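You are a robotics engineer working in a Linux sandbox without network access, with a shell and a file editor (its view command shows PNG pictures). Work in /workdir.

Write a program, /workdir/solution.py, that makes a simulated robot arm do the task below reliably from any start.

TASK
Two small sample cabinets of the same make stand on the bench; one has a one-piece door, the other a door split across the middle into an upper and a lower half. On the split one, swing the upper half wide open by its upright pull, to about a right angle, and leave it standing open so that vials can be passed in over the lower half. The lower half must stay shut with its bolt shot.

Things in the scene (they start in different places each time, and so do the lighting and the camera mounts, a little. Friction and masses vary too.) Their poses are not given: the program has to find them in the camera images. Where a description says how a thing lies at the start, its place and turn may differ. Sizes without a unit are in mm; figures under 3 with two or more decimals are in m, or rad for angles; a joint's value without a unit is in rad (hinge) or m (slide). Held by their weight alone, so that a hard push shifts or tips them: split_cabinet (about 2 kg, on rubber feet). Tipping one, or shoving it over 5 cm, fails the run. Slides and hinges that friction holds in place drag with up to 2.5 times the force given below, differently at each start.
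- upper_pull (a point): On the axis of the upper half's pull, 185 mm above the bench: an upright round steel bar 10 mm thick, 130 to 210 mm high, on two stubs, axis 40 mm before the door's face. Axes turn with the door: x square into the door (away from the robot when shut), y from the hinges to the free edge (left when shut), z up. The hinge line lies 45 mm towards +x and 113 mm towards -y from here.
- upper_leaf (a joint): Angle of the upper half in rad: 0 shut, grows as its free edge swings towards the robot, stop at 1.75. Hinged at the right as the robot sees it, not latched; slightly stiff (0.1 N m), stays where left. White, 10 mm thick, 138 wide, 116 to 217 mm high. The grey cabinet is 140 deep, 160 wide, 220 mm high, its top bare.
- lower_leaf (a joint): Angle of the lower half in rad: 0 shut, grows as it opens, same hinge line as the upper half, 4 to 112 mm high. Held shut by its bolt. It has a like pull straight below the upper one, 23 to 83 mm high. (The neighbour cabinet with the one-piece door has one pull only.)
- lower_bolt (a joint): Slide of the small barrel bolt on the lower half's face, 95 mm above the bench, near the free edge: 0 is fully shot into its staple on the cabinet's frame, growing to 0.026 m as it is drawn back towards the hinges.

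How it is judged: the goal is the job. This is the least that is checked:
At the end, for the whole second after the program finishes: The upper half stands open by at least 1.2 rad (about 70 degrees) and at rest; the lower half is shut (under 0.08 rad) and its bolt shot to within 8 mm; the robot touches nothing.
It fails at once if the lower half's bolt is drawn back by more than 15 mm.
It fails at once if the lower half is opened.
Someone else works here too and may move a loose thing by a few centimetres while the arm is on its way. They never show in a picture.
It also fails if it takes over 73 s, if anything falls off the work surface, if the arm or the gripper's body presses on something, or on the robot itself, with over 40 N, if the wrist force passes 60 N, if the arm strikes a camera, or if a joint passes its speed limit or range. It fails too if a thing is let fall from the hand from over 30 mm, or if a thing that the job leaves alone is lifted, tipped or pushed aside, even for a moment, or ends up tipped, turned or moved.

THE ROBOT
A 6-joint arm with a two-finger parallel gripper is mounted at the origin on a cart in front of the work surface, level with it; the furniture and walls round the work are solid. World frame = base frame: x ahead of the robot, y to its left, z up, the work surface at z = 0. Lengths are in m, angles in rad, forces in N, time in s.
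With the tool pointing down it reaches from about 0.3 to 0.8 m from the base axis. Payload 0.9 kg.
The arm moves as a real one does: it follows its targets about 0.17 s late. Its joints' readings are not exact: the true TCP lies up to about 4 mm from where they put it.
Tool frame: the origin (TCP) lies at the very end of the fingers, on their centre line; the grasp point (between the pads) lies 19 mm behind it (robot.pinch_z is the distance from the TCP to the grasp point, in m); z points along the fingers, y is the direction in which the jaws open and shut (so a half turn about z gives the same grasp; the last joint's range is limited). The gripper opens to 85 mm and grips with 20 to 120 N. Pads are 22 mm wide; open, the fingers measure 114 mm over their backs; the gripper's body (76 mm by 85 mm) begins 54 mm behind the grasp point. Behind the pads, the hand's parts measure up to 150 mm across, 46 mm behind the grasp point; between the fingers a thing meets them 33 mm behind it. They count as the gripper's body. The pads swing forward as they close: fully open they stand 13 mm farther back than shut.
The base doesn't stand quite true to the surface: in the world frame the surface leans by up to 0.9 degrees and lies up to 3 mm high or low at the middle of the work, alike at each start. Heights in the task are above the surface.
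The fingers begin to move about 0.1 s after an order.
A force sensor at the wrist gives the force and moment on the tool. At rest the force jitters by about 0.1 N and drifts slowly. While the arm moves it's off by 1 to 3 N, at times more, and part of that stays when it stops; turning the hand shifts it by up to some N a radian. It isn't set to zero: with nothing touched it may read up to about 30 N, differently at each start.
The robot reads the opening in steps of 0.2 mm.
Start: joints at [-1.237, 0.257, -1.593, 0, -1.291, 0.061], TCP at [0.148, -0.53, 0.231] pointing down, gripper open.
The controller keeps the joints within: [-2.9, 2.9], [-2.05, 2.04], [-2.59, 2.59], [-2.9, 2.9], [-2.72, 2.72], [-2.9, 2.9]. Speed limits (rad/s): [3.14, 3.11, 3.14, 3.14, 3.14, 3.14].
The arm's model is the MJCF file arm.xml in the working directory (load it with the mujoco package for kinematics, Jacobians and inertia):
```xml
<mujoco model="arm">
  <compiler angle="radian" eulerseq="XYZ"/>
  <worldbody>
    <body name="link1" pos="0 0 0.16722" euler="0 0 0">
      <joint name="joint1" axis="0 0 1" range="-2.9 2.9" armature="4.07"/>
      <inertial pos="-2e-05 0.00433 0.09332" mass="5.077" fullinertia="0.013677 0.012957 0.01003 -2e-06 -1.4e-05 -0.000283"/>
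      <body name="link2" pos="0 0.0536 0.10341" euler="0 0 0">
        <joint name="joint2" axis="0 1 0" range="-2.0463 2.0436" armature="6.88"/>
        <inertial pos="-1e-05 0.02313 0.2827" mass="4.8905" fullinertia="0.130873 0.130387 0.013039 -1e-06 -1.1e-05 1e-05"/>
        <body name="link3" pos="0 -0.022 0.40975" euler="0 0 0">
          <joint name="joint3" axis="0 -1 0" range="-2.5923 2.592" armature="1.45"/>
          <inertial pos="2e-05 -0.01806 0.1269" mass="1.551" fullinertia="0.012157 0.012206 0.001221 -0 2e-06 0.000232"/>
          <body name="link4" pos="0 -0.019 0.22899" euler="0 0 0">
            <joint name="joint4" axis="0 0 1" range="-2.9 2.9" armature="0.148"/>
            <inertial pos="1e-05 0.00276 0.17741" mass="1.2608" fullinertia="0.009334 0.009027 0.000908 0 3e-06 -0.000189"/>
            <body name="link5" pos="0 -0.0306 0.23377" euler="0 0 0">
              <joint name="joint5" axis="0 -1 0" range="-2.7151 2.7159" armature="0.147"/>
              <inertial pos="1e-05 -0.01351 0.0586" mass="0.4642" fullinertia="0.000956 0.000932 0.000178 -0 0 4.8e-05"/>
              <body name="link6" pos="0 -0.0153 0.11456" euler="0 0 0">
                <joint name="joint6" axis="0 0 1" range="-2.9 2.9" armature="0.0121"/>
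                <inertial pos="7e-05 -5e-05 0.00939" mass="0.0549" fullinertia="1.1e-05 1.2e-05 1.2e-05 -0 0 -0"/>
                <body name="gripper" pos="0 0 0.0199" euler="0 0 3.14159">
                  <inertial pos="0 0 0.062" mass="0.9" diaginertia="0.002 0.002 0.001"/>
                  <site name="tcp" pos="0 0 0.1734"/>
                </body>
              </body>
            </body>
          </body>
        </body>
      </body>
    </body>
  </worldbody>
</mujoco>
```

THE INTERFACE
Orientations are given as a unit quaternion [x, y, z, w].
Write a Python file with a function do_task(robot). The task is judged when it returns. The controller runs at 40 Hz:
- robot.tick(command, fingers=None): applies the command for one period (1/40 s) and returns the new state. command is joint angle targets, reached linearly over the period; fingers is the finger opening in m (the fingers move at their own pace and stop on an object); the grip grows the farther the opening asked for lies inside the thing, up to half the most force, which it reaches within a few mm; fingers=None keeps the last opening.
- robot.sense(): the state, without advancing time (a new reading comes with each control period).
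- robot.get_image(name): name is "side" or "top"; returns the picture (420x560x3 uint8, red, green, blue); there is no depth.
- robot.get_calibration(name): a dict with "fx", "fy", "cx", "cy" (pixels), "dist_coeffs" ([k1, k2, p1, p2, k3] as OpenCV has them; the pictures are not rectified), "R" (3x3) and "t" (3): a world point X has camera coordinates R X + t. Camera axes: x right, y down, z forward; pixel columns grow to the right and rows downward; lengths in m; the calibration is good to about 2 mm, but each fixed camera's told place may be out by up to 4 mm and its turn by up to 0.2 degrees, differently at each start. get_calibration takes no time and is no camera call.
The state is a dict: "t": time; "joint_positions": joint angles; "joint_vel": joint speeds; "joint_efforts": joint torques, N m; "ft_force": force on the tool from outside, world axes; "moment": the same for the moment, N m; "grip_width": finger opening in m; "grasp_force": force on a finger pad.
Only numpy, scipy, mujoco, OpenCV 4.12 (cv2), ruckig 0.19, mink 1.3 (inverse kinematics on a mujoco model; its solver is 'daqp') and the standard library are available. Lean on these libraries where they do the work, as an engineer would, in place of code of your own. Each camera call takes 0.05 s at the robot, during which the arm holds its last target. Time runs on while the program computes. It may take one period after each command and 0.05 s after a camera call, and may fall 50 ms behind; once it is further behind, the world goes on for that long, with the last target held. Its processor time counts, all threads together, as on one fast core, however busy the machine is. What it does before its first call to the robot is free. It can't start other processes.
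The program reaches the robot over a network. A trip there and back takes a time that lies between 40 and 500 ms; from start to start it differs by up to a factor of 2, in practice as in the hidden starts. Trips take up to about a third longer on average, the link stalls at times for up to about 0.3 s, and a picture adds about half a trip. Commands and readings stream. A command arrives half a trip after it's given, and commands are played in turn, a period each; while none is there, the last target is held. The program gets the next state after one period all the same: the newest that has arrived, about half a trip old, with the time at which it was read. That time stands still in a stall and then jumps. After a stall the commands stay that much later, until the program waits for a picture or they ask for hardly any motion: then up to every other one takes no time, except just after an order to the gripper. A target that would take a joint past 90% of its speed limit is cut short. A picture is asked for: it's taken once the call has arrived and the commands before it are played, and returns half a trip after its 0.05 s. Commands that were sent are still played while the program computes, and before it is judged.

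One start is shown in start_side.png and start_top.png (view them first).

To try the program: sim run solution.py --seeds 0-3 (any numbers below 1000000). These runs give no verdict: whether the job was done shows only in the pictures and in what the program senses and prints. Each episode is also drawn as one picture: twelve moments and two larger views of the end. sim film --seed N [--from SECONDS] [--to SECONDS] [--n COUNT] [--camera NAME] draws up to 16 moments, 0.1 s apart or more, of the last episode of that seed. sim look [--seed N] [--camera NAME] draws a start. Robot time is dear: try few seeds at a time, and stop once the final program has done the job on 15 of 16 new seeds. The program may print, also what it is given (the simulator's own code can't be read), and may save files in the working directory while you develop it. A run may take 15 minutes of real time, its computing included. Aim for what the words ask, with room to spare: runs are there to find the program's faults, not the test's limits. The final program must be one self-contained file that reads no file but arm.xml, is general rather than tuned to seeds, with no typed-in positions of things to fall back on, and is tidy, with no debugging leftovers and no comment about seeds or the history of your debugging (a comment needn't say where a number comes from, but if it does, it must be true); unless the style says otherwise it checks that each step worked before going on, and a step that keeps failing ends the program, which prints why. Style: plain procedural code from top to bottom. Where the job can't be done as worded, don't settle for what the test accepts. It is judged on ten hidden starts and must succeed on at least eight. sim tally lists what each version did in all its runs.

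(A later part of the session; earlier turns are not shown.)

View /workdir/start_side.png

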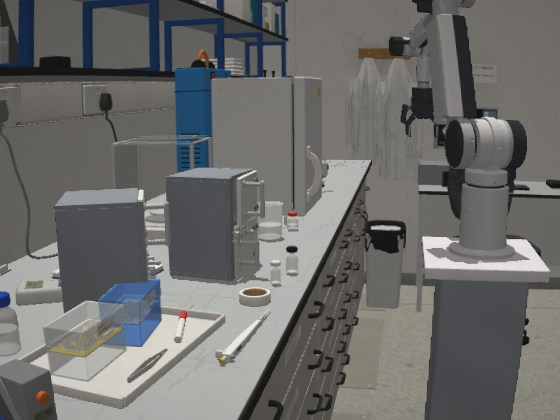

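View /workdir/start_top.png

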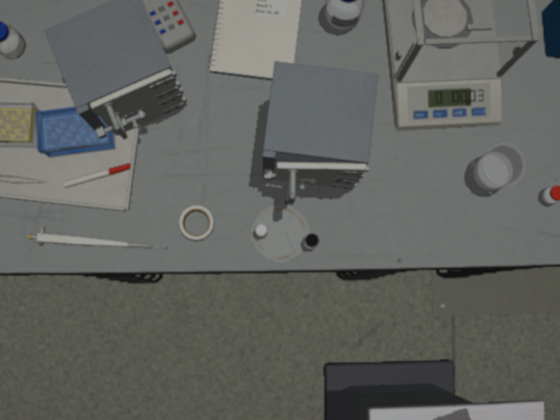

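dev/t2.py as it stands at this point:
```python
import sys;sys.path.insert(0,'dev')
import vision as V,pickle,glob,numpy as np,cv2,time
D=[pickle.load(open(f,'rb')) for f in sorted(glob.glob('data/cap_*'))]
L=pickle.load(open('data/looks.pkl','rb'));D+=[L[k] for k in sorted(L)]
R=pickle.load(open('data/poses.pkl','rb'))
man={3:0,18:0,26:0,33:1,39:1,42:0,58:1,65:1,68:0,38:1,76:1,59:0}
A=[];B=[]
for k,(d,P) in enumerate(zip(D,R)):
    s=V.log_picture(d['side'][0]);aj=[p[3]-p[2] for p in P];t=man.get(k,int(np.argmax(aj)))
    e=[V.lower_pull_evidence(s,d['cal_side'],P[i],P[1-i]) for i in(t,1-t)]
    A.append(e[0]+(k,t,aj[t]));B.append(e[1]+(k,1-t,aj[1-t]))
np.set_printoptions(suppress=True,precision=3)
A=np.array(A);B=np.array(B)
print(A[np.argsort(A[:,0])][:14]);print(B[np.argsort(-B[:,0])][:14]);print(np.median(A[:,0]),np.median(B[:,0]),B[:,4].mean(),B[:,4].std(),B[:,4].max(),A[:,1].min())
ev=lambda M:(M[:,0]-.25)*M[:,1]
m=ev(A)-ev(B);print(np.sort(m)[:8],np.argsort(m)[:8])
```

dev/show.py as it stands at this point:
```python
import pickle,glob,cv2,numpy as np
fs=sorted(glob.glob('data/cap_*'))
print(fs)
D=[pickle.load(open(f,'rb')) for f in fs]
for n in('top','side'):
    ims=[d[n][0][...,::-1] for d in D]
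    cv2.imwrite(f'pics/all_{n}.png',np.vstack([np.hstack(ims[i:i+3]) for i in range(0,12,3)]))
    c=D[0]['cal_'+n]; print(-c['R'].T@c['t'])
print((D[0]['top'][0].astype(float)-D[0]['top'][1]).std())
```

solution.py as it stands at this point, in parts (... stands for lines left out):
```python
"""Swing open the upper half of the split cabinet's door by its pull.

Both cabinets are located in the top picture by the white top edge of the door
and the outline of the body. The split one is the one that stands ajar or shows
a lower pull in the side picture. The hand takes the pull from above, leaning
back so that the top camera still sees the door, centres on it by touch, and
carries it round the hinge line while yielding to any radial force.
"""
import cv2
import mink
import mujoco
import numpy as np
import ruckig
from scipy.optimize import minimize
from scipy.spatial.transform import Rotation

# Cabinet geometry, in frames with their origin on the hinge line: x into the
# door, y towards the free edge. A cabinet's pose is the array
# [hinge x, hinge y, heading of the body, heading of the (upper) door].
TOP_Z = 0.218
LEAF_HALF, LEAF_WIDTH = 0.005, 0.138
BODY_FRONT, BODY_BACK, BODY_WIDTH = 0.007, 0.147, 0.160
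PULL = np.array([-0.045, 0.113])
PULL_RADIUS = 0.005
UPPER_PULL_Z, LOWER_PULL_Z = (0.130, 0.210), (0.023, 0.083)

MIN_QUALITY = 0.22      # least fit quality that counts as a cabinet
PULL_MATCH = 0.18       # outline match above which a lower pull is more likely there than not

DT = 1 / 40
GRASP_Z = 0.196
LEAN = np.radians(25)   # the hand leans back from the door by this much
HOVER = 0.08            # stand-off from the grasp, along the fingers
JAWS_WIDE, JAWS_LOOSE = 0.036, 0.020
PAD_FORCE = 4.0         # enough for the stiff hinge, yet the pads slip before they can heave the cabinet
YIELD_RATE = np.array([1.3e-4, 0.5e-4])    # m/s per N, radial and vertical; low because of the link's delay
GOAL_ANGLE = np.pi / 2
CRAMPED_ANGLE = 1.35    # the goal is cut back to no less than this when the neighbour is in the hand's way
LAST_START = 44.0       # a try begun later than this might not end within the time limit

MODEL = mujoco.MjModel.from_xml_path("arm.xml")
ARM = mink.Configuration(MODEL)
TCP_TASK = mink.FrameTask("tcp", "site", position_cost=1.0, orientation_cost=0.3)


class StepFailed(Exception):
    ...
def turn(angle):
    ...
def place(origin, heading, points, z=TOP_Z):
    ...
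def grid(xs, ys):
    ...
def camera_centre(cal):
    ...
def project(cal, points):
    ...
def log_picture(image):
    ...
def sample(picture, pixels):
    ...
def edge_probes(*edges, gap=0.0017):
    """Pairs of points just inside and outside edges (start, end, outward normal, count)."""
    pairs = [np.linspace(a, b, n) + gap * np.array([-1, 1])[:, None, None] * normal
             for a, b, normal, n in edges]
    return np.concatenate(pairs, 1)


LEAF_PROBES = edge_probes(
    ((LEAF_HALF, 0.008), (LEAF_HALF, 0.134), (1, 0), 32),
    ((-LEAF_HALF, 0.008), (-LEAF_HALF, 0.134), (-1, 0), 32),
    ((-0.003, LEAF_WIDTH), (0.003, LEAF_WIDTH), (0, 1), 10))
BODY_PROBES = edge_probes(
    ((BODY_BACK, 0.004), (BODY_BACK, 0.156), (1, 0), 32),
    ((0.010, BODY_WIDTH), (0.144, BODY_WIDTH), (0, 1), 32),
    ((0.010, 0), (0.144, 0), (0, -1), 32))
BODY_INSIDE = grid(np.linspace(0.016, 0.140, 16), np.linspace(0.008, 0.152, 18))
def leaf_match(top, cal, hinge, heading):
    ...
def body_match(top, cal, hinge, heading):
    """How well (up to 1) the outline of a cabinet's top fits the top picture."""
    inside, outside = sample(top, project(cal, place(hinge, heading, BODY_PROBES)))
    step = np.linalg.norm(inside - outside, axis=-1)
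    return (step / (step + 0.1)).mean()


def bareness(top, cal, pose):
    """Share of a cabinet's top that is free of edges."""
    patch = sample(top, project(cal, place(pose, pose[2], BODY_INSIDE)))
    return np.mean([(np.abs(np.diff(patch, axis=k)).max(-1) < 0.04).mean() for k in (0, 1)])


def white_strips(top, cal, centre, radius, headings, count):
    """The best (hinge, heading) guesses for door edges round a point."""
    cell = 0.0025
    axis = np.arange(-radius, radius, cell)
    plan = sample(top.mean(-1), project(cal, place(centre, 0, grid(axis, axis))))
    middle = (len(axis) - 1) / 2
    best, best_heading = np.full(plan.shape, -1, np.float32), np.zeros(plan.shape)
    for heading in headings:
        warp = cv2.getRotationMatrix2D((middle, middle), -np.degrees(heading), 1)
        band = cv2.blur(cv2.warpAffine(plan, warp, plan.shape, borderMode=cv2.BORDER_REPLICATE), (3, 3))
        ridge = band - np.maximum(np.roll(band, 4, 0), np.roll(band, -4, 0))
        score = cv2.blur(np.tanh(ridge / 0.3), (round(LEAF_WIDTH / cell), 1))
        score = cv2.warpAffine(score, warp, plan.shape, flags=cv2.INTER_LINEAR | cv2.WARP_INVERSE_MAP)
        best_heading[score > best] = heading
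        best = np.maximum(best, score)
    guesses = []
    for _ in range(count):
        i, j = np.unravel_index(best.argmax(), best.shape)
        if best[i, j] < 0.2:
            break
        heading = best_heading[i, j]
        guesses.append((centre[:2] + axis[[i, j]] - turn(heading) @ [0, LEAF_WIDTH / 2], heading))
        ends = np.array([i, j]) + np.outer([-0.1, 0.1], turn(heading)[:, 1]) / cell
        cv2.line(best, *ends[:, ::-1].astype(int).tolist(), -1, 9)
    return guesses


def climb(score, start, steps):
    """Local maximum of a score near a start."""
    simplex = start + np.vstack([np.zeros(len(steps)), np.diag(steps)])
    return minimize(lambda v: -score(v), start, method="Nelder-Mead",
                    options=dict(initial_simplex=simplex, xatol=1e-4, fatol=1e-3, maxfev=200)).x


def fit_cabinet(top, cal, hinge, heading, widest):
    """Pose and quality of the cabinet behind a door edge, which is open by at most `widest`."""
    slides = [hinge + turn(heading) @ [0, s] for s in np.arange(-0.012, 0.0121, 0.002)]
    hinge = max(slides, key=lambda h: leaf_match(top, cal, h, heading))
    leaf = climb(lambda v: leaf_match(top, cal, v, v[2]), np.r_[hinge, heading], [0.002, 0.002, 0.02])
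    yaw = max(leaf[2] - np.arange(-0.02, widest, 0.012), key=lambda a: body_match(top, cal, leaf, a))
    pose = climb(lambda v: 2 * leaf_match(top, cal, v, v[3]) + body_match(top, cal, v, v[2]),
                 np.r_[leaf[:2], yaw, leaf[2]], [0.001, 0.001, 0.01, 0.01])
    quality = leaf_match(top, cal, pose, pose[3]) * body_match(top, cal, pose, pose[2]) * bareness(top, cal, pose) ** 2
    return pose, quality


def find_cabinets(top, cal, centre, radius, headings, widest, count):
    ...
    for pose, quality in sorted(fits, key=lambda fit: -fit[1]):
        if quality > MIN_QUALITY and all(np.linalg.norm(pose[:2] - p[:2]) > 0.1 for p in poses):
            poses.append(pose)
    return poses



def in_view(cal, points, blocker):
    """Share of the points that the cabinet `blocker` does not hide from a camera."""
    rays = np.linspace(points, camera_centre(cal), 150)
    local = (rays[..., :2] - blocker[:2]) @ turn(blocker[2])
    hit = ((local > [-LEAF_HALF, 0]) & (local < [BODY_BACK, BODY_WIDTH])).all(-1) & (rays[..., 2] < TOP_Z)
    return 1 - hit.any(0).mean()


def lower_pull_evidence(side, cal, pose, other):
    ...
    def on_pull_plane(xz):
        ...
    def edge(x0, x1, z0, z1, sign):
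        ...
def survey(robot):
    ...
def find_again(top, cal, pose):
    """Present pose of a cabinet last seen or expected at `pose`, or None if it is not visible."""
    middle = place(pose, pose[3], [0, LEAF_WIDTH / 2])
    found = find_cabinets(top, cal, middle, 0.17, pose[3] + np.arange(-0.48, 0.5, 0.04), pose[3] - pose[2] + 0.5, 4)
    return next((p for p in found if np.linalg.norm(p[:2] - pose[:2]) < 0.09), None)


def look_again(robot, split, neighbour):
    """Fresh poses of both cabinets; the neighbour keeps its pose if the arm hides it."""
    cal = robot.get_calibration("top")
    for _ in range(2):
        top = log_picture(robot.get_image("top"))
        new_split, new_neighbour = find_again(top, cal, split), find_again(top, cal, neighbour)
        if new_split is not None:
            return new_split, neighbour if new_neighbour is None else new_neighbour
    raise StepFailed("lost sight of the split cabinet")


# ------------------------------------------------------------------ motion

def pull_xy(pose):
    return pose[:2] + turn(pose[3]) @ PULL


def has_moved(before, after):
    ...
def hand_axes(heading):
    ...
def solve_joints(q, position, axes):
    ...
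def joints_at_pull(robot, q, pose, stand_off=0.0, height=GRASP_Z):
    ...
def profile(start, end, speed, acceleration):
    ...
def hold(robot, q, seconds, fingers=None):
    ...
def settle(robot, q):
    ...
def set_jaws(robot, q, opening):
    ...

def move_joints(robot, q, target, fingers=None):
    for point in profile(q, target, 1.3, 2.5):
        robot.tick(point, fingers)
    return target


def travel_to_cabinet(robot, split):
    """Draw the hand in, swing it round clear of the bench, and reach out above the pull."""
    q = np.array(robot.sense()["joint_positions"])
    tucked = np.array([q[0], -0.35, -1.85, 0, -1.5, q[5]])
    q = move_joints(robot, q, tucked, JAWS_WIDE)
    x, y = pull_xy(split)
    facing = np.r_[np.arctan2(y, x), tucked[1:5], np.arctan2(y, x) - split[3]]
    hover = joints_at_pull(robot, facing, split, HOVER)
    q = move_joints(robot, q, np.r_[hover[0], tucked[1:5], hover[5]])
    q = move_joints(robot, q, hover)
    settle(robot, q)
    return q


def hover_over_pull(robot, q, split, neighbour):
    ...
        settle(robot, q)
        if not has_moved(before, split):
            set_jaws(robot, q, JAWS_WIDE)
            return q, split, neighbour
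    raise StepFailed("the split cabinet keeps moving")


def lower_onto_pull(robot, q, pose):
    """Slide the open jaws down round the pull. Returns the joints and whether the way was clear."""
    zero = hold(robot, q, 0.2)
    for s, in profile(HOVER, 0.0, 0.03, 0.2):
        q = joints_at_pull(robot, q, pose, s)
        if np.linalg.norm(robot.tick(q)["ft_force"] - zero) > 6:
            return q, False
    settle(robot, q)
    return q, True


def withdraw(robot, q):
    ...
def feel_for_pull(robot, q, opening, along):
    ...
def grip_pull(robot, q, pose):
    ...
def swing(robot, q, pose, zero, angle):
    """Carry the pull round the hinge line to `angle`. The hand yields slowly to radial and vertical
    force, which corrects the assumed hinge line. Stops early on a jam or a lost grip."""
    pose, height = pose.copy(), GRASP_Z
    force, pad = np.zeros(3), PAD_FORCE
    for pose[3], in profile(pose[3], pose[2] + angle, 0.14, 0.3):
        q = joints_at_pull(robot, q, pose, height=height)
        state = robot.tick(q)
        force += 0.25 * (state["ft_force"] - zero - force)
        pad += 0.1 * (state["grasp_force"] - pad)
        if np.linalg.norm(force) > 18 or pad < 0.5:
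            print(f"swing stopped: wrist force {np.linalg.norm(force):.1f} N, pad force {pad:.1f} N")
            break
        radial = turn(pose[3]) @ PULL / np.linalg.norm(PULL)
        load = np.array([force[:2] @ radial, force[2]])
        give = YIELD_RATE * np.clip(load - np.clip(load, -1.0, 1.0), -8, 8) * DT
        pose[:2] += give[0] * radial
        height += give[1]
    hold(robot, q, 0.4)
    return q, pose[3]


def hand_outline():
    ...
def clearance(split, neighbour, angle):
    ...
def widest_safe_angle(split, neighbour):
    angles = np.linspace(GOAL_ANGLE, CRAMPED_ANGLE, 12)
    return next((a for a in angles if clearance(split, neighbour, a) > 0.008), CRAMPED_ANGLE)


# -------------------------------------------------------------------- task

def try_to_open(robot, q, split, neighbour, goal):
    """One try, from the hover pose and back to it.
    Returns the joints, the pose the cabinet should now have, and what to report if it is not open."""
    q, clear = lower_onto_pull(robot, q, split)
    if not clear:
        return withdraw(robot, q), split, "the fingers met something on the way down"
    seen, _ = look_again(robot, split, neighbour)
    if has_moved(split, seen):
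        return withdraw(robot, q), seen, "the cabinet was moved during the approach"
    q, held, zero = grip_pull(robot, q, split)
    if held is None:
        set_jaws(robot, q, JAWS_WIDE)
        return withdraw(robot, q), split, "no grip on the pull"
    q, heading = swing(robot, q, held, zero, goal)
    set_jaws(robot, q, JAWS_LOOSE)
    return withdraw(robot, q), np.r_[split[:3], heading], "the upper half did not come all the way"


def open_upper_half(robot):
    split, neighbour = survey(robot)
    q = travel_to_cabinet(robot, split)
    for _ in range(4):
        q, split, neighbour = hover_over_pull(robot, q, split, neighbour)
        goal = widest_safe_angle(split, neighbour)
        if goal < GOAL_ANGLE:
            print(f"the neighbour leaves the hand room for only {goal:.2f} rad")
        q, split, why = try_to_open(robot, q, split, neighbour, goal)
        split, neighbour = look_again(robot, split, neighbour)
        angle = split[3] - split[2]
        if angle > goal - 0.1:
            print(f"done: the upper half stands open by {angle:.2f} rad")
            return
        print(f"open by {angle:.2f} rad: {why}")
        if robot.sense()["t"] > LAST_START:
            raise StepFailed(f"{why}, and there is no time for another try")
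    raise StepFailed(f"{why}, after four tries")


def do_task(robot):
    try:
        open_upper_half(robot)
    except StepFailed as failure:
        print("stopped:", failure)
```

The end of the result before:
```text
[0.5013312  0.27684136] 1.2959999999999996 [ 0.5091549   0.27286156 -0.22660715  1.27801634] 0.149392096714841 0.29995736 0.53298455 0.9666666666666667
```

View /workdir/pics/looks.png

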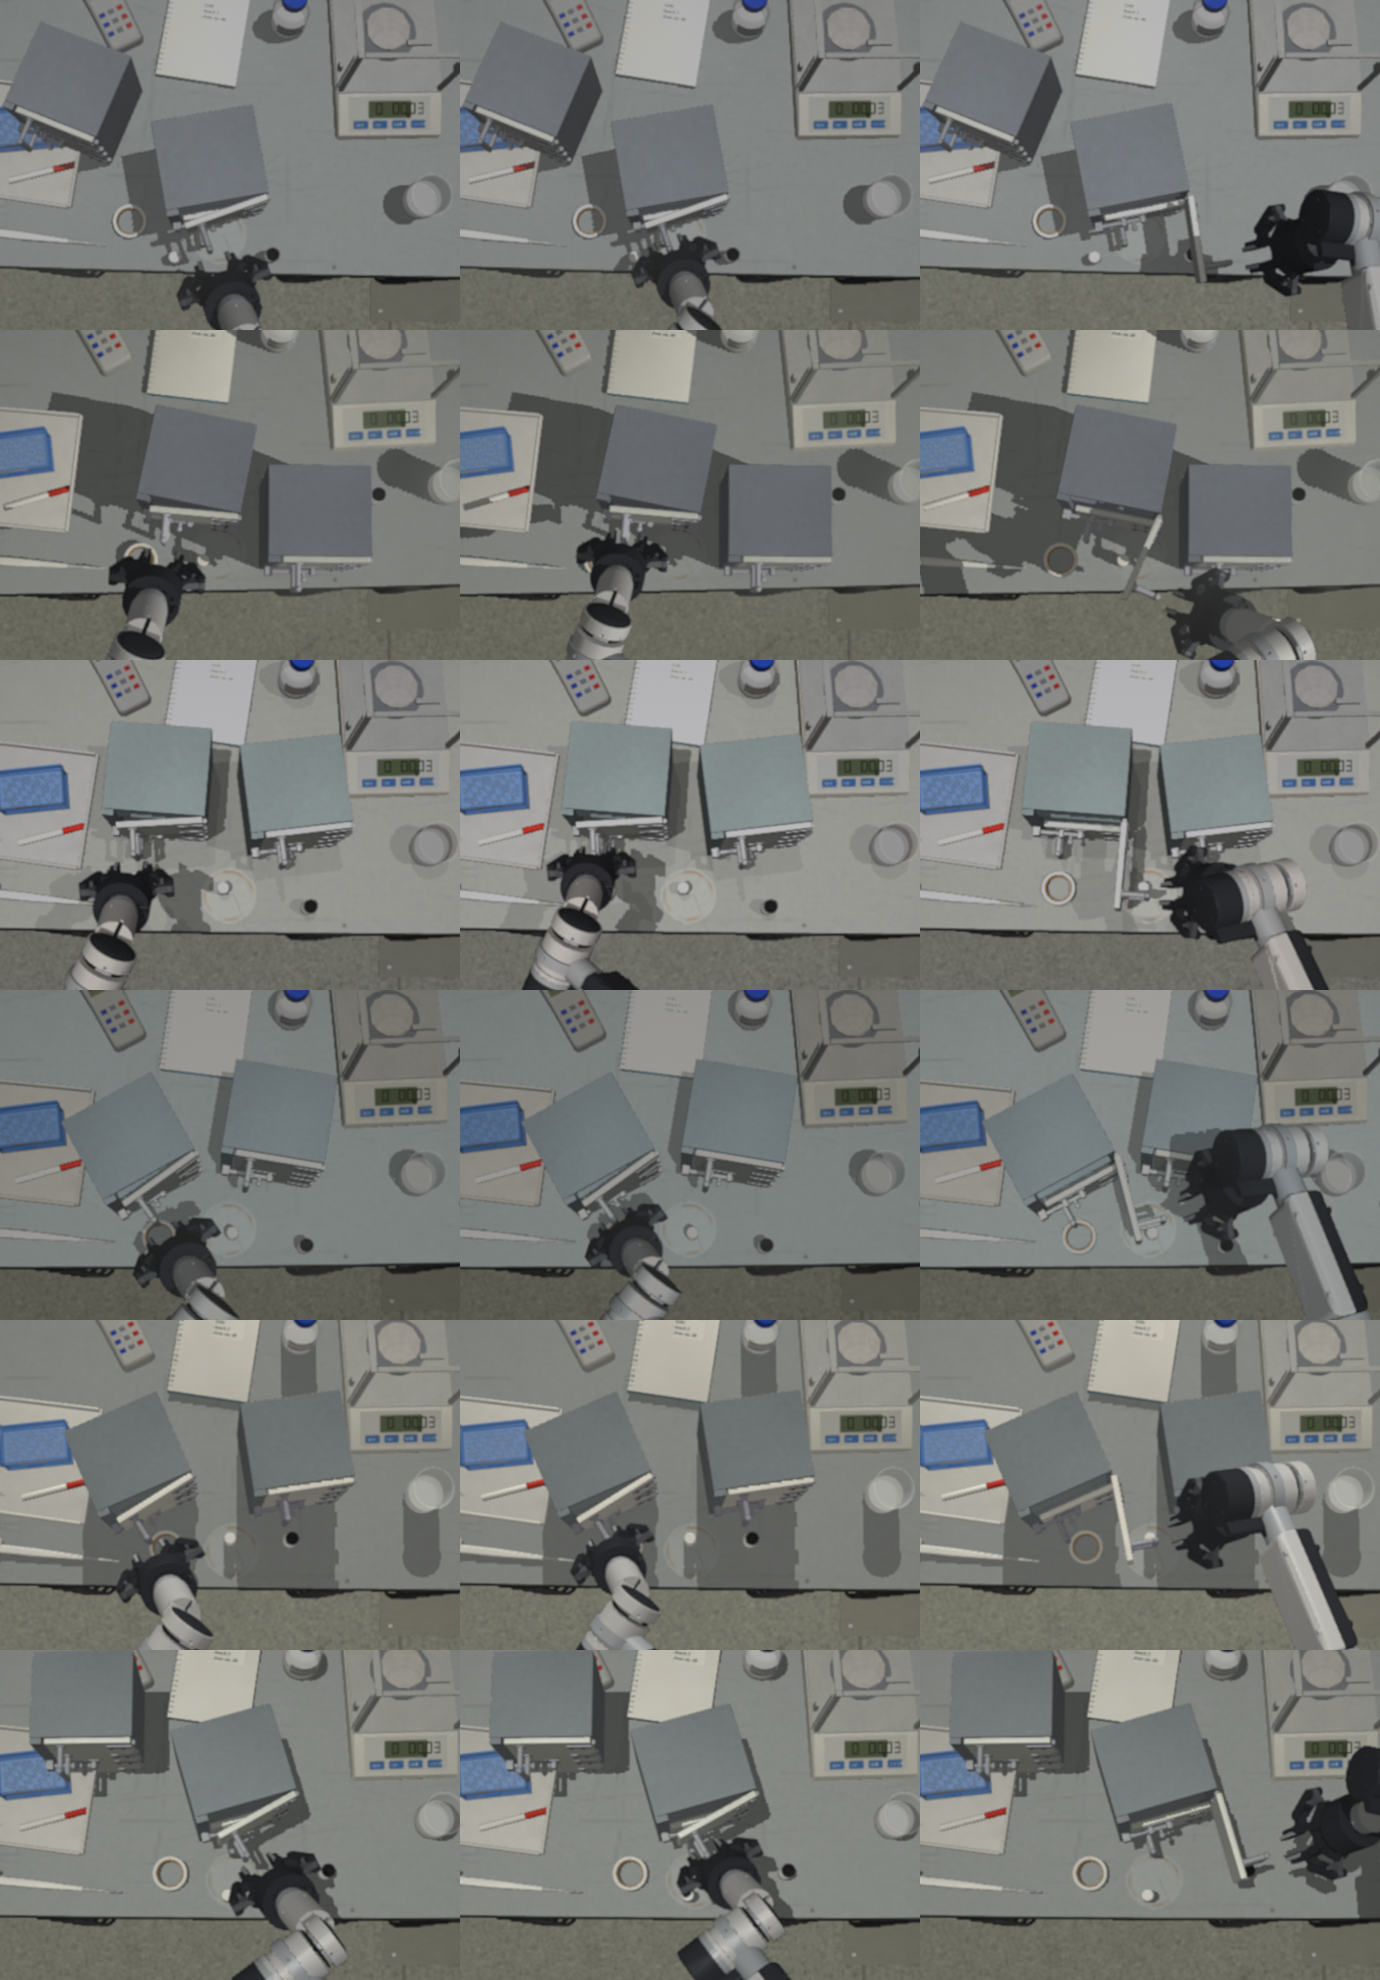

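```bash
cd /workdir; cat > dev/t6.py <<'E'
import sys;sys.path.insert(0,'.')
import solution as V,pickle,numpy as np,cv2,glob
np.set_printoptions(suppress=True,precision=3,linewidth=200)
class Rb:
    def __init__(s,d): s.d=d
    def get_calibration(s,n): return s.d['cal'][n]
    def get_image(s,n): return next(i[2] for i in s.d['I'] if i[0]==n)
import io,contextlib
for f in (['data/%s.pkl'%a for a in sys.argv[1:]] or sorted(glob.glob('data/w_*'))):
    d=pickle.load(open(f,'rb'));I=[V.log_picture(i[2]) for i in d['I'] if i[0]=='top'];cal=d['cal']['top']
    with contextlib.redirect_stdout(io.StringIO()): sp,nb=V.survey(Rb(d))
    out=[]
    for k in range(len(I)):
        best=(0,)
        for a in(sp[3],sp[2]+1.45):
            for h,b in V.white_strips(I[k],cal,V.place(sp,a,[0,.069]),.17,a+np.arange(-.48,.5,.04),4):
                p,q=V.fit_cabinet(I[k],cal,h,b,2)
                if q>best[0] and np.linalg.norm(p[:2]-sp[:2])<.09: best=(q,V.leaf_match(I[k],cal,p,p[3]))
        out.append('/'.join('%.2f'%x for x in best))
    mv=[]
    for p in(sp,nb):
        b=[V.climb(lambda v:V.body_match(I[k],cal,v,v[2]),p[:3],[.002,.002,.01]) for k in(0,-1)];mv.append((b[1]-b[0])*1000)
    print(f,out,'moved mm/mrad',np.round(mv,1).tolist())
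E
python dev/t6.py
```

```text
data/w_305328.pkl ['0.47/0.73', '0.47/0.73', '0.47/0.73', '0.36/0.84'] moved mm/mrad [[2.0, -2.0, 7.5], [0.1, -0.1, 0.7]]
data/w_314677.pkl ['0.60/0.81', '0.60/0.81', '0.60/0.81', '0.24/0.39', '0.24/0.39'] moved mm/mrad [[0.2, -0.7, 4.2], [-0.0, 0.2, -0.4]]
data/w_323161.pkl ['0.59/0.87', '0.59/0.87', '0.59/0.87', '0.47/0.70'] moved mm/mrad [[-0.1, -0.3, 1.2], [-0.1, 0.1, -0.4]]
data/w_329518.pkl ['0.50/0.81', '0.50/0.81', '0.50/0.81', '0.37/0.60'] moved mm/mrad [[-2.6, -0.2, -14.1], [0.0, 0.4, -1.0]]
data/w_333649.pkl ['0.60/0.87', '0.60/0.87', '0.61/0.87', '0.49/0.70'] moved mm/mrad [[0.1, -0.4, 1.8], [0.6, -0.4, 4.7]]
data/w_337963.pkl ['0.62/0.82', '0.62/0.83', '0.62/0.83', '0.66/0.86'] moved mm/mrad [[0.5, -1.2, 4.2], [0.5, -0.1, 4.0]]
data/w_341573.pkl ['0.64/0.89', '0.65/0.89', '0.65/0.89', '0.56/0.77'] moved mm/mrad [[0.7, -0.8, 5.7], [0.2, -0.3, 2.2]]
```

```bash
cd /workdir; python - <<'E'
s=open('solution.py').read()
a=s.index("def look_again");b=s.index("# ------------------------------------------------------------------ motion")
s=s[:a]+'''def look_again(robot, split, neighbour, least_edge):
    """Fresh poses of both cabinets. The split one's is None unless its door edge
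    matches better than `least_edge`; the neighbour keeps its pose if it is hidden."""
    cal, top = robot.get_calibration("top"), log_picture(robot.get_image("top"))
    new_split, new_neighbour = find_again(top, cal, split), find_again(top, cal, neighbour)
    if new_split is not None and leaf_match(top, cal, new_split, new_split[3]) < least_edge:
        new_split = None
    return new_split, neighbour if new_neighbour is None else new_neighbour


'''+s[b:]
a=s.index("def travel_to_cabinet");b=s.index("def lower_onto_pull")
s=s[:a]+'''def tuck_in(robot, q):
    """Raise the hand and draw it in, so that the base can turn clear of everything on the bench."""
    return move_joints(robot, q, np.r_[q[0], TUCKED, q[5]])


def travel_to_cabinet(robot, q, split):
    """From the tucked posture, turn to the cabinet and reach out above the pull."""
    x, y = pull_xy(split)
    bearing = np.arctan2(y, x)
    hover = joints_at_pull(robot, np.r_[bearing, TUCKED, bearing - split[3]], split, HOVER)
    q = move_joints(robot, q, np.r_[hover[0], TUCKED, hover[5]], JAWS_WIDE)
    q = move_joints(robot, q, hover)
    settle(robot, q)
    return q


def look_from_aside(robot, q, split, neighbour):
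    """Turn the arm away, for when it hides or shades the door, and look again."""
    print("no clear view of the door: moving the arm aside")
    q = tuck_in(robot, q)
    q = move_joints(robot, q, np.r_[q[0] - 1.2, q[1:]])
    settle(robot, q)
    split, neighbour = look_again(robot, split, neighbour, 0.0)
    if split is None:
        raise StepFailed("lost sight of the split cabinet")
    return q, split, neighbour


def hover_over_pull(robot, q, split, neighbour):
    """Line the hand up above the pull, following the cabinet if someone has moved it."""
    for _ in range(4):
        seen, neighbour = look_again(robot, split, neighbour, CLEAR_EDGE)
        if seen is None:
            q, seen, neighbour = look_from_aside(robot, q, split, neighbour)
            return travel_to_cabinet(robot, q, seen), seen, neighbour
        q = move_joints(robot, q, joints_at_pull(robot, q, seen, HOVER))
        settle(robot, q)
        if not has_moved(split, seen):
            return q, seen, neighbour
        print("the cabinet has been moved: following it")
        split = seen
    raise StepFailed("the split cabinet keeps moving")


'''+s[b:]
a=s.index("def try_to_open");b=s.index("def do_task")
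s=s[:a]+'''def try_to_open(robot, q, split, neighbour, goal):
    """One try, from the hover pose and back to it.
    Returns the joints, the pose the cabinet should now have, and what to report if it is not open."""
    set_jaws(robot, q, JAWS_WIDE)
    q, clear = lower_onto_pull(robot, q, split)
    if not clear:
        return withdraw(robot, q), split, "the fingers met something on the way down"

    seen, _ = look_again(robot, split, neighbour, CLEAR_EDGE)
    if seen is not None and has_moved(split, seen):
        return withdraw(robot, q), seen, "the cabinet was moved during the approach"

    q, held, zero = grip_pull(robot, q, split)
    if held is None:
        set_jaws(robot, q, JAWS_WIDE)
        return withdraw(robot, q), split, "no grip on the pull"

    q, heading = swing(robot, q, held, zero, goal)
    set_jaws(robot, q, JAWS_LOOSE)
    return withdraw(robot, q), np.r_[split[:3], heading], "the upper half did not come all the way"


def open_upper_half(robot):
    split, neighbour = survey(robot)
    q = tuck_in(robot, np.array(robot.sense()["joint_positions"]))
    q = travel_to_cabinet(robot, q, split)
    for _ in range(3):
        q, split, neighbour = hover_over_pull(robot, q, split, neighbour)
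        goal = widest_safe_angle(split, neighbour)
        if goal < GOAL_ANGLE:
            print(f"the neighbour leaves the hand room for only {goal:.2f} rad")
        if robot.sense()["t"] + TRY_TIME + (split[2] + goal - split[3]) / SWING_SPEED > TIME_LIMIT:
            raise StepFailed("no time is left for another try")

        q, expected, why = try_to_open(robot, q, split, neighbour, goal)

        split, neighbour = look_again(robot, expected, neighbour, CLEAR_EDGE)
        aside = split is None
        if aside:
            q, split, neighbour = look_from_aside(robot, q, expected, neighbour)
        angle = split[3] - split[2]
        if angle > goal - 0.1:
            print(f"done: the upper half stands open by {angle:.2f} rad")
            return
        print(f"open by {angle:.2f} rad: {why}")
        if aside:
            q = travel_to_cabinet(robot, q, split)
    raise StepFailed(f"{why}, in the third try")


'''+s[b:]
s=s.replace("LAST_START = 44.0       # a try begun later than this might not end within the time limit\n","""SWING_SPEED = 0.14
TUCKED = np.array([-0.35, -1.85, 0.0, -1.5])    # joints 2 to 5 with the hand high and close to the base
TIME_LIMIT = 73.0
TRY_TIME = 29.0         # allowance for one try, without its swing
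""").replace("pose[2] + angle, 0.14, 0.3","pose[2] + angle, SWING_SPEED, 0.3")
s=s.replace("PULL_MATCH = 0.18 ","CLEAR_EDGE = 0.5        # a door edge that matches less well than this is partly hidden or shaded\nPULL_MATCH = 0.18 ")
s=s.replace("    for pose[3], in profile(pose[3], pose[2] + angle, SWING_SPEED, 0.3):\n","    for heading, in profile(pose[3], pose[2] + angle, SWING_SPEED, 0.3):\n        pose[3] = heading\n")
s=s.replace("BODY_FRONT, BODY_BACK, BODY_WIDTH = 0.007, 0.147, 0.160","BODY_BACK, BODY_WIDTH = 0.147, 0.160")
s=s.replace("carries it round the hinge line while yielding to any radial force.","carries it round the hinge line in a light grip, yielding to radial and\nvertical force.")
open('solution.py','w').write(s)
E
cat > dev/t7.py <<'E'
import sys;sys.path.insert(0,'.')
import solution as V,pickle,numpy as np,glob,io,contextlib
R=pickle.load(open('data/poses.pkl','rb'))
man={3:0,18:0,26:0,33:1,39:1,42:0,58:1,65:1,68:0,38:1,76:1,59:0}
class Rb:
    pinch_z=.0187
    def __init__(s,d=None): s.q=np.array([-1.237, 0.257, -1.593, 0, -1.291, 0.061]);s.L=[];s.d=d
    def sense(s): return dict(joint_positions=s.q,joint_vel=s.q*0)
    def tick(s,q,f=None): s.q=q;s.L.append(q);return s.sense()
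    def get_calibration(s,n): return s.d['cal'][n]
    def get_image(s,n): return next(i[2] for i in s.d['I'] if i[0]==n)
Z=[];G=[]
for k,P in enumerate(R):
    t_=man.get(k,int(np.argmax([p[3]-p[2] for p in P])));p=P[t_];G.append(V.widest_safe_angle(p,P[1-t_]))
    r=Rb();q=V.travel_to_cabinet(r,V.tuck_in(r,r.q),p);r.L=[];op=np.r_[p[:3],p[2]+1.57]
    q=V.joints_at_pull(r,q,op,V.HOVER);q1=V.tuck_in(r,q);q2=V.travel_to_cabinet(r,q1,op);X=[]
    for x in r.L: V.ARM.update(x);X.append(V.ARM.data.site_xpos[0].copy())
    Z.append([np.min(X,0)[2],np.abs(q2-q).max()])
print(np.min(Z,0),np.max(Z,0),np.sort(G)[:14].round(2))
# survey on all stored starts
D=[pickle.load(open(f,'rb')) for f in sorted(glob.glob('data/cap_*'))];L=pickle.load(open('data/looks.pkl','rb'));D+=[L[k] for k in sorted(L)]
bad=0;lm=[];err=[];rng=np.random.default_rng(0)
for k,(d,P) in enumerate(zip(D,R)):
    r=Rb(dict(cal={n:d['cal_'+n] for n in('top','side')},I=[(n,0,d[n][0]) for n in('top','side')]))
    with contextlib.redirect_stdout(io.StringIO()): sp,nb=V.survey(r)
    t_=man.get(k,int(np.argmax([p[3]-p[2] for p in P])));bad+=np.linalg.norm(sp[:2]-P[t_][:2])>.003
    top=V.log_picture(d['top'][0]);lm.append(V.leaf_match(top,d['cal_top'],sp,sp[3]))
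    a=rng.uniform(0,7);b=rng.uniform(-.3,.3);f=V.find_again(top,d['cal_top'],sp+[.06*np.cos(a),.06*np.sin(a),b,b])
    err.append(9 if f is None else np.linalg.norm(V.pull_xy(f)-V.pull_xy(sp)))
print('wrong',bad,np.sort(lm)[:5],np.sort(err)[-5:])
E
python dev/t7.py
```

```text
Traceback (most recent call last):
  File "/workdir/dev/t7.py", line 16, in <module>
    q=V.joints_at_pull(r,q,op,V.HOVER);q1=V.tuck_in(r,q);q2=V.travel_to_cabinet(r,q1,op);X=[]
  File "/workdir/solution.py", line 296, in joints_at_pull
    return solve_joints(q, np.r_[pull_xy(pose), height] + axes[:, 2] * (robot.pinch_z - stand_off), axes)
  File "/workdir/solution.py", line 290, in solve_joints
    raise StepFailed(f"the arm cannot reach {position.round(3)}")
solution.StepFailed: the arm cannot reach [0.411 0.314 0.252]
```

```bash
cd /workdir; python - <<'E'
s=open('dev/t7.py').read()
s=s.replace("    q=V.joints_at_pull(r,q,op,V.HOVER);q1","    for h in np.linspace(p[3],op[3],12): q=V.joints_at_pull(r,q,np.r_[p[:3],h],V.HOVER)\n    q1")
open('dev/t7.py','w').write(s)
E
python dev/t7.py
```

```text
[2.51550542e-01 3.73900488e-09] [2.51556672e-01 3.15822850e-05] [1.35 1.39 1.45 1.47 1.49 1.49 1.57 1.57 1.57 1.57 1.57 1.57 1.57 1.57]
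Traceback (most recent call last):
  File "/workdir/dev/t7.py", line 26, in <module>
    with contextlib.redirect_stdout(io.StringIO()): sp,nb=V.survey(r)
                                                          ~~~~~~~~^^^
  File "/workdir/solution.py", line 248, in survey
    raise StepFailed(why)
solution.StepFailed: found 1 of the two cabinets
```

```bash
cd /workdir; cat > dev/t8.py <<'E'
import sys;sys.path.insert(0,'.')
import solution as V,pickle,numpy as np,glob
np.set_printoptions(suppress=True,precision=3)
R=pickle.load(open('data/poses.pkl','rb'))
D=[pickle.load(open(f,'rb')) for f in sorted(glob.glob('data/cap_*'))];L=pickle.load(open('data/looks.pkl','rb'));D+=[L[k] for k in sorted(L)]
for k,d in enumerate(D):
    top=V.log_picture(d['top'][0]);cal=d['cal_top'];c=V.camera_centre(cal);ax=cal['R'][2];c=c+ax*(V.TOP_Z-c[2])/ax[2]
    H=np.arange(-.9,1.3,.04)
    if len(V.find_cabinets(top,cal,c,.42,H,.7,6))!=2:
        print(k,R[k])
        for h,a in V.white_strips(top,cal,c,.42,H,6): print(h,round(a,2),V.fit_cabinet(top,cal,h,a,.7))
E
python dev/t8.py
```

```text
25 [array([ 0.512,  0.334, -0.196, -0.198]), array([ 0.427,  0.092, -0.274, -0.091])]
[0.423 0.076] -0.14 (array([ 0.425,  0.069, -0.057, -0.086]), np.float64(0.1079163475400623))
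[0.51  0.327] -0.22 (array([ 0.511,  0.334, -0.197, -0.2  ]), np.float64(0.46741536259651184))
[0.433 0.553] -0.1 (array([ 0.433,  0.546, -0.133, -0.08 ]), np.float64(0.09055742047524813))
[ 0.616 -0.009] 0.02 (array([ 0.618, -0.007, -0.46 ,  0.045]), np.float64(0.059276750405871916))
[ 0.179 -0.001] 0.14 (array([ 0.177,  0.009, -0.669, -0.   ]), np.float64(0.04607686886991209))
[ 0.676 -0.032] 0.06 (array([ 0.678, -0.045, -0.568,  0.072]), np.float64(0.044020512948508755))
```

```bash
cd /workdir; python - <<'E'
s=open('solution.py').read()
old=s[s.index("    slides = [hinge"):s.index("    yaw = max(")]
s=s.replace(old,'''    starts = [np.r_[hinge + turn(heading) @ [0, s], heading] for s in (-0.02, 0, 0.02)]
    leaf = max((fit_leaf(top, cal, start) for start in starts), key=lambda v: leaf_match(top, cal, v, v[2]))
''')
s=s.replace('''def fit_cabinet(''','''def fit_leaf(top, cal, guess):
    """[hinge x, hinge y, heading] of a door edge: first laid on the strip, then slid to its end."""
    def score(v):
        return leaf_match(top, cal, v, v[2])

    steps = [0.002, 0.002, 0.02]
    guess = climb(score, guess, steps)
    along = np.r_[turn(guess[2])[:, 1], 0]
    return climb(score, max((guess + s * along for s in np.arange(-0.03, 0.031, 0.002)), key=score), steps)


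def fit_cabinet(''')
s=s.replace('''    starts = [np.r_[hinge + turn(heading) @ [0, s], heading] for s in (-0.02, 0, 0.02)]
    leaf = max((fit_leaf(top, cal, start) for start in starts), key=lambda v: leaf_match(top, cal, v, v[2]))
''','''    leaf = fit_leaf(top, cal, np.r_[hinge, heading])
''')
open('solution.py','w').write(s)
E
python dev/t8.py; python dev/t7.py; python dev/t6.py
```

```text
[2.51550542e-01 3.73900488e-09] [2.51556672e-01 3.15822850e-05] [1.35 1.39 1.45 1.47 1.49 1.49 1.57 1.57 1.57 1.57 1.57 1.57 1.57 1.57]
wrong 1 [0.58576417 0.62192106 0.63238657 0.64579296 0.65096647] [0.00027912 0.00032894 0.00033564 0.00044219 0.0107943 ]
data/w_305328.pkl ['0.47/0.73', '0.47/0.73', '0.47/0.73', '0.36/0.84'] moved mm/mrad [[2.1, -2.0, 8.0], [-0.3, 0.2, -1.0]]
data/w_314677.pkl ['0.60/0.81', '0.60/0.81', '0.60/0.81', '0.24/0.39', '0.24/0.39'] moved mm/mrad [[0.1, -0.7, 3.8], [0.1, 0.4, -3.4]]
data/w_323161.pkl ['0.59/0.87', '0.59/0.87', '0.59/0.87', '0.47/0.70'] moved mm/mrad [[-0.1, -0.5, 1.7], [0.0, 0.2, -0.9]]
data/w_329518.pkl ['0.50/0.81', '0.50/0.81', '0.50/0.81', '0.37/0.60'] moved mm/mrad [[-2.6, -0.2, -14.1], [0.1, 0.1, -1.6]]
data/w_333649.pkl ['0.60/0.87', '0.60/0.87', '0.61/0.87', '0.49/0.70'] moved mm/mrad [[0.1, -0.4, 1.8], [1.3, -1.1, 13.2]]
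data/w_337963.pkl ['0.62/0.82', '0.62/0.83', '0.62/0.83', '0.66/0.86'] moved mm/mrad [[0.6, -1.1, 4.8], [0.8, -0.4, 6.7]]
data/w_341573.pkl ['0.64/0.89', '0.64/0.89', '0.65/0.89', '0.56/0.77'] moved mm/mrad [[-0.0, -0.4, -0.8], [-0.1, 0.2, -0.8]]
```

```bash
cd /workdir; cat > dev/t9.py <<'E'
import sys;sys.path.insert(0,'.')
import solution as V,pickle,numpy as np,glob,cv2
np.set_printoptions(suppress=True,precision=4)
R=pickle.load(open('data/poses.pkl','rb'))
D=[pickle.load(open(f,'rb')) for f in sorted(glob.glob('data/cap_*'))];L=pickle.load(open('data/looks.pkl','rb'));D+=[L[k] for k in sorted(L)]
rng=np.random.default_rng(1);ims=[]
for k,d in enumerate(D):
    top=V.log_picture(d['top'][0]);cal=d['cal_top']
    for p in R[k]:
      for _ in range(3):
        a=rng.uniform(0,7);b=rng.uniform(-.3,.3);f=V.find_again(top,cal,p+[.05*np.cos(a),.05*np.sin(a),b,b])
        if f is None: print(k,'lost');continue
        if np.linalg.norm(V.pull_xy(f)-V.pull_xy(p))>.0015:
            print(k,p,f,[(round(float(V.leaf_match(top,cal,x,x[3])),2),round(float(V.body_match(top,cal,x,x[2])),2)) for x in(p,f)])
            ims.append(np.hstack([V.sample(d['top'][0],V.project(cal,V.place(x,x[3],V.grid(np.arange(.17,-.07,-.0005),np.arange(.2,-.02,-.0005))))) for x in(p,f)]))
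if ims: cv2.imwrite('pics/bad.png',np.vstack(ims[:3])[...,::-1])
E
python dev/t9.py
```

View /workdir/pics/bad.png

```text
84 [0.5157 0.3835 0.018  0.2324] [0.5176 0.3794 0.0499 0.248 ] [(0.65, 0.77), (0.67, 0.79)]
```

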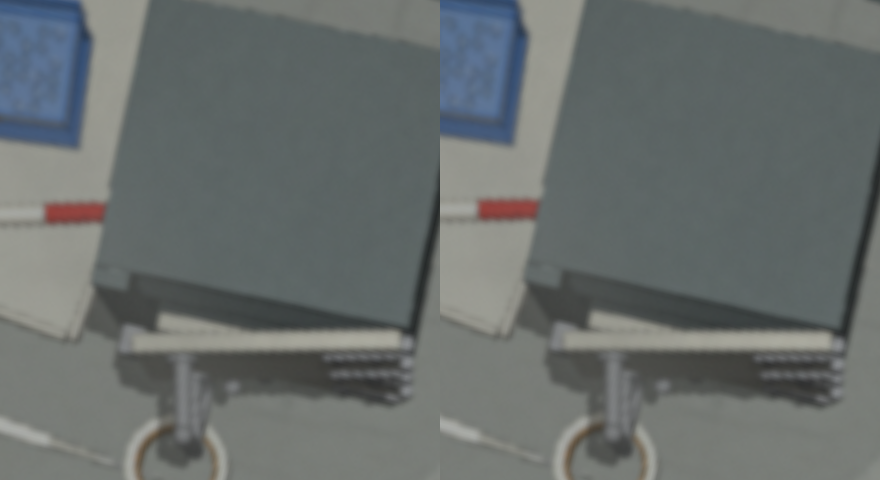

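```bash
cd /workdir; python - <<'E'
s=open('solution.py').read()
a=s.index("def fit_cabinet(");b=s.index("def in_view")
s=s[:a]+'''def fit_body(top, cal, leaf, widest):
    """Pose of the cabinet behind a door edge, which is open by at most `widest`."""
    yaw = max(leaf[2] - np.arange(-0.02, widest, 0.012), key=lambda a: body_match(top, cal, leaf, a))
    return climb(lambda v: cabinet_match(top, cal, v), np.r_[leaf[:2], yaw, leaf[2]], [0.001, 0.001, 0.01, 0.01])


def find_cabinets(top, cal, centre, radius, headings, widest, count):
    """Poses of the cabinets round a point, the clearest first."""
    def quality(p):
        return leaf_match(top, cal, p, p[3]) * body_match(top, cal, p, p[2]) * bareness(top, cal, p) ** 2

    poses = []
    for guess in white_strips(top, cal, centre, radius, headings, count):
        leaf = fit_leaf(top, cal, guess)
        pose = fit_body(top, cal, leaf, widest)
        if quality(pose) < MIN_QUALITY / 2:
            continue
        # Bright fittings can seem to lengthen the edge, so the body's outline helps to place its end.
        along = np.r_[turn(leaf[2])[:, 1], 0]
        others = [fit_body(top, cal, leaf + s * along, widest) for s in (-0.012, -0.006, 0.006)]
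        pose = max([pose] + others, key=lambda p: cabinet_match(top, cal, p))
        if quality(pose) > MIN_QUALITY and all(np.linalg.norm(pose[:2] - p[:2]) > 0.1 for p in poses):
            poses.append(pose)
    return sorted(poses, key=quality, reverse=True)


'''+s[b:]
s=s.replace('''def bareness(''','''def cabinet_match(top, cal, pose):
    return 2 * leaf_match(top, cal, pose, pose[3]) + body_match(top, cal, pose, pose[2])


def bareness(''')
s=s.replace("guesses.append((centre[:2] + axis[[i, j]] - turn(heading) @ [0, LEAF_WIDTH / 2], heading))","guesses.append(np.r_[centre[:2] + axis[[i, j]] - turn(heading) @ [0, LEAF_WIDTH / 2], heading])")
s=s.replace("The best (hinge, heading) guesses","The best [hinge x, hinge y, heading] guesses")
s=s.replace("""    ((-0.003, LEAF_WIDTH), (0.003, LEAF_WIDTH), (0, 1), 10))""","""    ((-0.003, LEAF_WIDTH), (0.003, LEAF_WIDTH), (0, 1), 8),
    ((-0.003, 0.003), (0.003, 0.003), (0, -1), 4))""")
open('solution.py','w').write(s)
E
time python dev/t9.py & python dev/t7.py; wait
```

```text
[2.51550542e-01 3.73900488e-09] [2.51556672e-01 3.15822850e-05] [1.35 1.39 1.45 1.47 1.49 1.49 1.57 1.57 1.57 1.57 1.57 1.57 1.57 1.57]
wrong 2 [0.57015395 0.6167965  0.63565505 0.6500772  0.6544712 ] [0.00022557 0.00022779 0.00023695 0.000237   0.00039511]
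27 [ 0.5585  0.1374 -0.0338 -0.0373] [ 0.5588  0.139  -0.0306 -0.0357] [(0.8, 0.71), (0.81, 0.72)]
27 [ 0.5585  0.1374 -0.0338 -0.0373] [ 0.5588  0.139  -0.0299 -0.0349] [(0.8, 0.71), (0.81, 0.72)]
27 [ 0.5585  0.1374 -0.0338 -0.0373] [ 0.5588  0.139  -0.0302 -0.0349] [(0.8, 0.71), (0.81, 0.72)]
49 [ 0.4525  0.0912 -0.1996 -0.0866] [ 0.4529  0.0834 -0.179  -0.0697] [(0.79, 0.53), (0.8, 0.76)]
49 [ 0.4525  0.0912 -0.1996 -0.0866] [ 0.4527  0.0834 -0.1822 -0.0725] [(0.79, 0.53), (0.8, 0.77)]
49 [ 0.4525  0.0912 -0.1996 -0.0866] [ 0.4529  0.0834 -0.1793 -0.0704] [(0.79, 0.53), (0.8, 0.77)]
64 [ 0.4855  0.336  -0.2284 -0.0586] [ 0.4858  0.3343 -0.2173 -0.0551] [(0.58, 0.66), (0.57, 0.69)]
64 [ 0.4855  0.336  -0.2284 -0.0586] [ 0.4858  0.3345 -0.2179 -0.0543] [(0.58, 0.66), (0.57, 0.69)]
64 [ 0.4855  0.336  -0.2284 -0.0586] [ 0.4858  0.3342 -0.2159 -0.0528] [(0.58, 0.66), (0.57, 0.69)]
70 [0.5817 0.1362 0.4255 0.4192] [0.5803 0.1377 0.415  0.4192] [(0.81, 0.74), (0.81, 0.74)]
84 [0.5157 0.3835 0.018  0.2324] [0.5177 0.3798 0.0478 0.252 ] [(0.64, 0.77), (0.67, 0.79)]
84 [0.5157 0.3835 0.018  0.2324] [0.5177 0.3798 0.0486 0.2521] [(0.64, 0.77), (0.67, 0.79)]
84 [0.5157 0.3835 0.018  0.2324] [0.5178 0.3799 0.0454 0.2525] [(0.64, 0.77), (0.67, 0.79)]

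real	2m27.894s
user	2m27.602s
sys	0m0.452s
```

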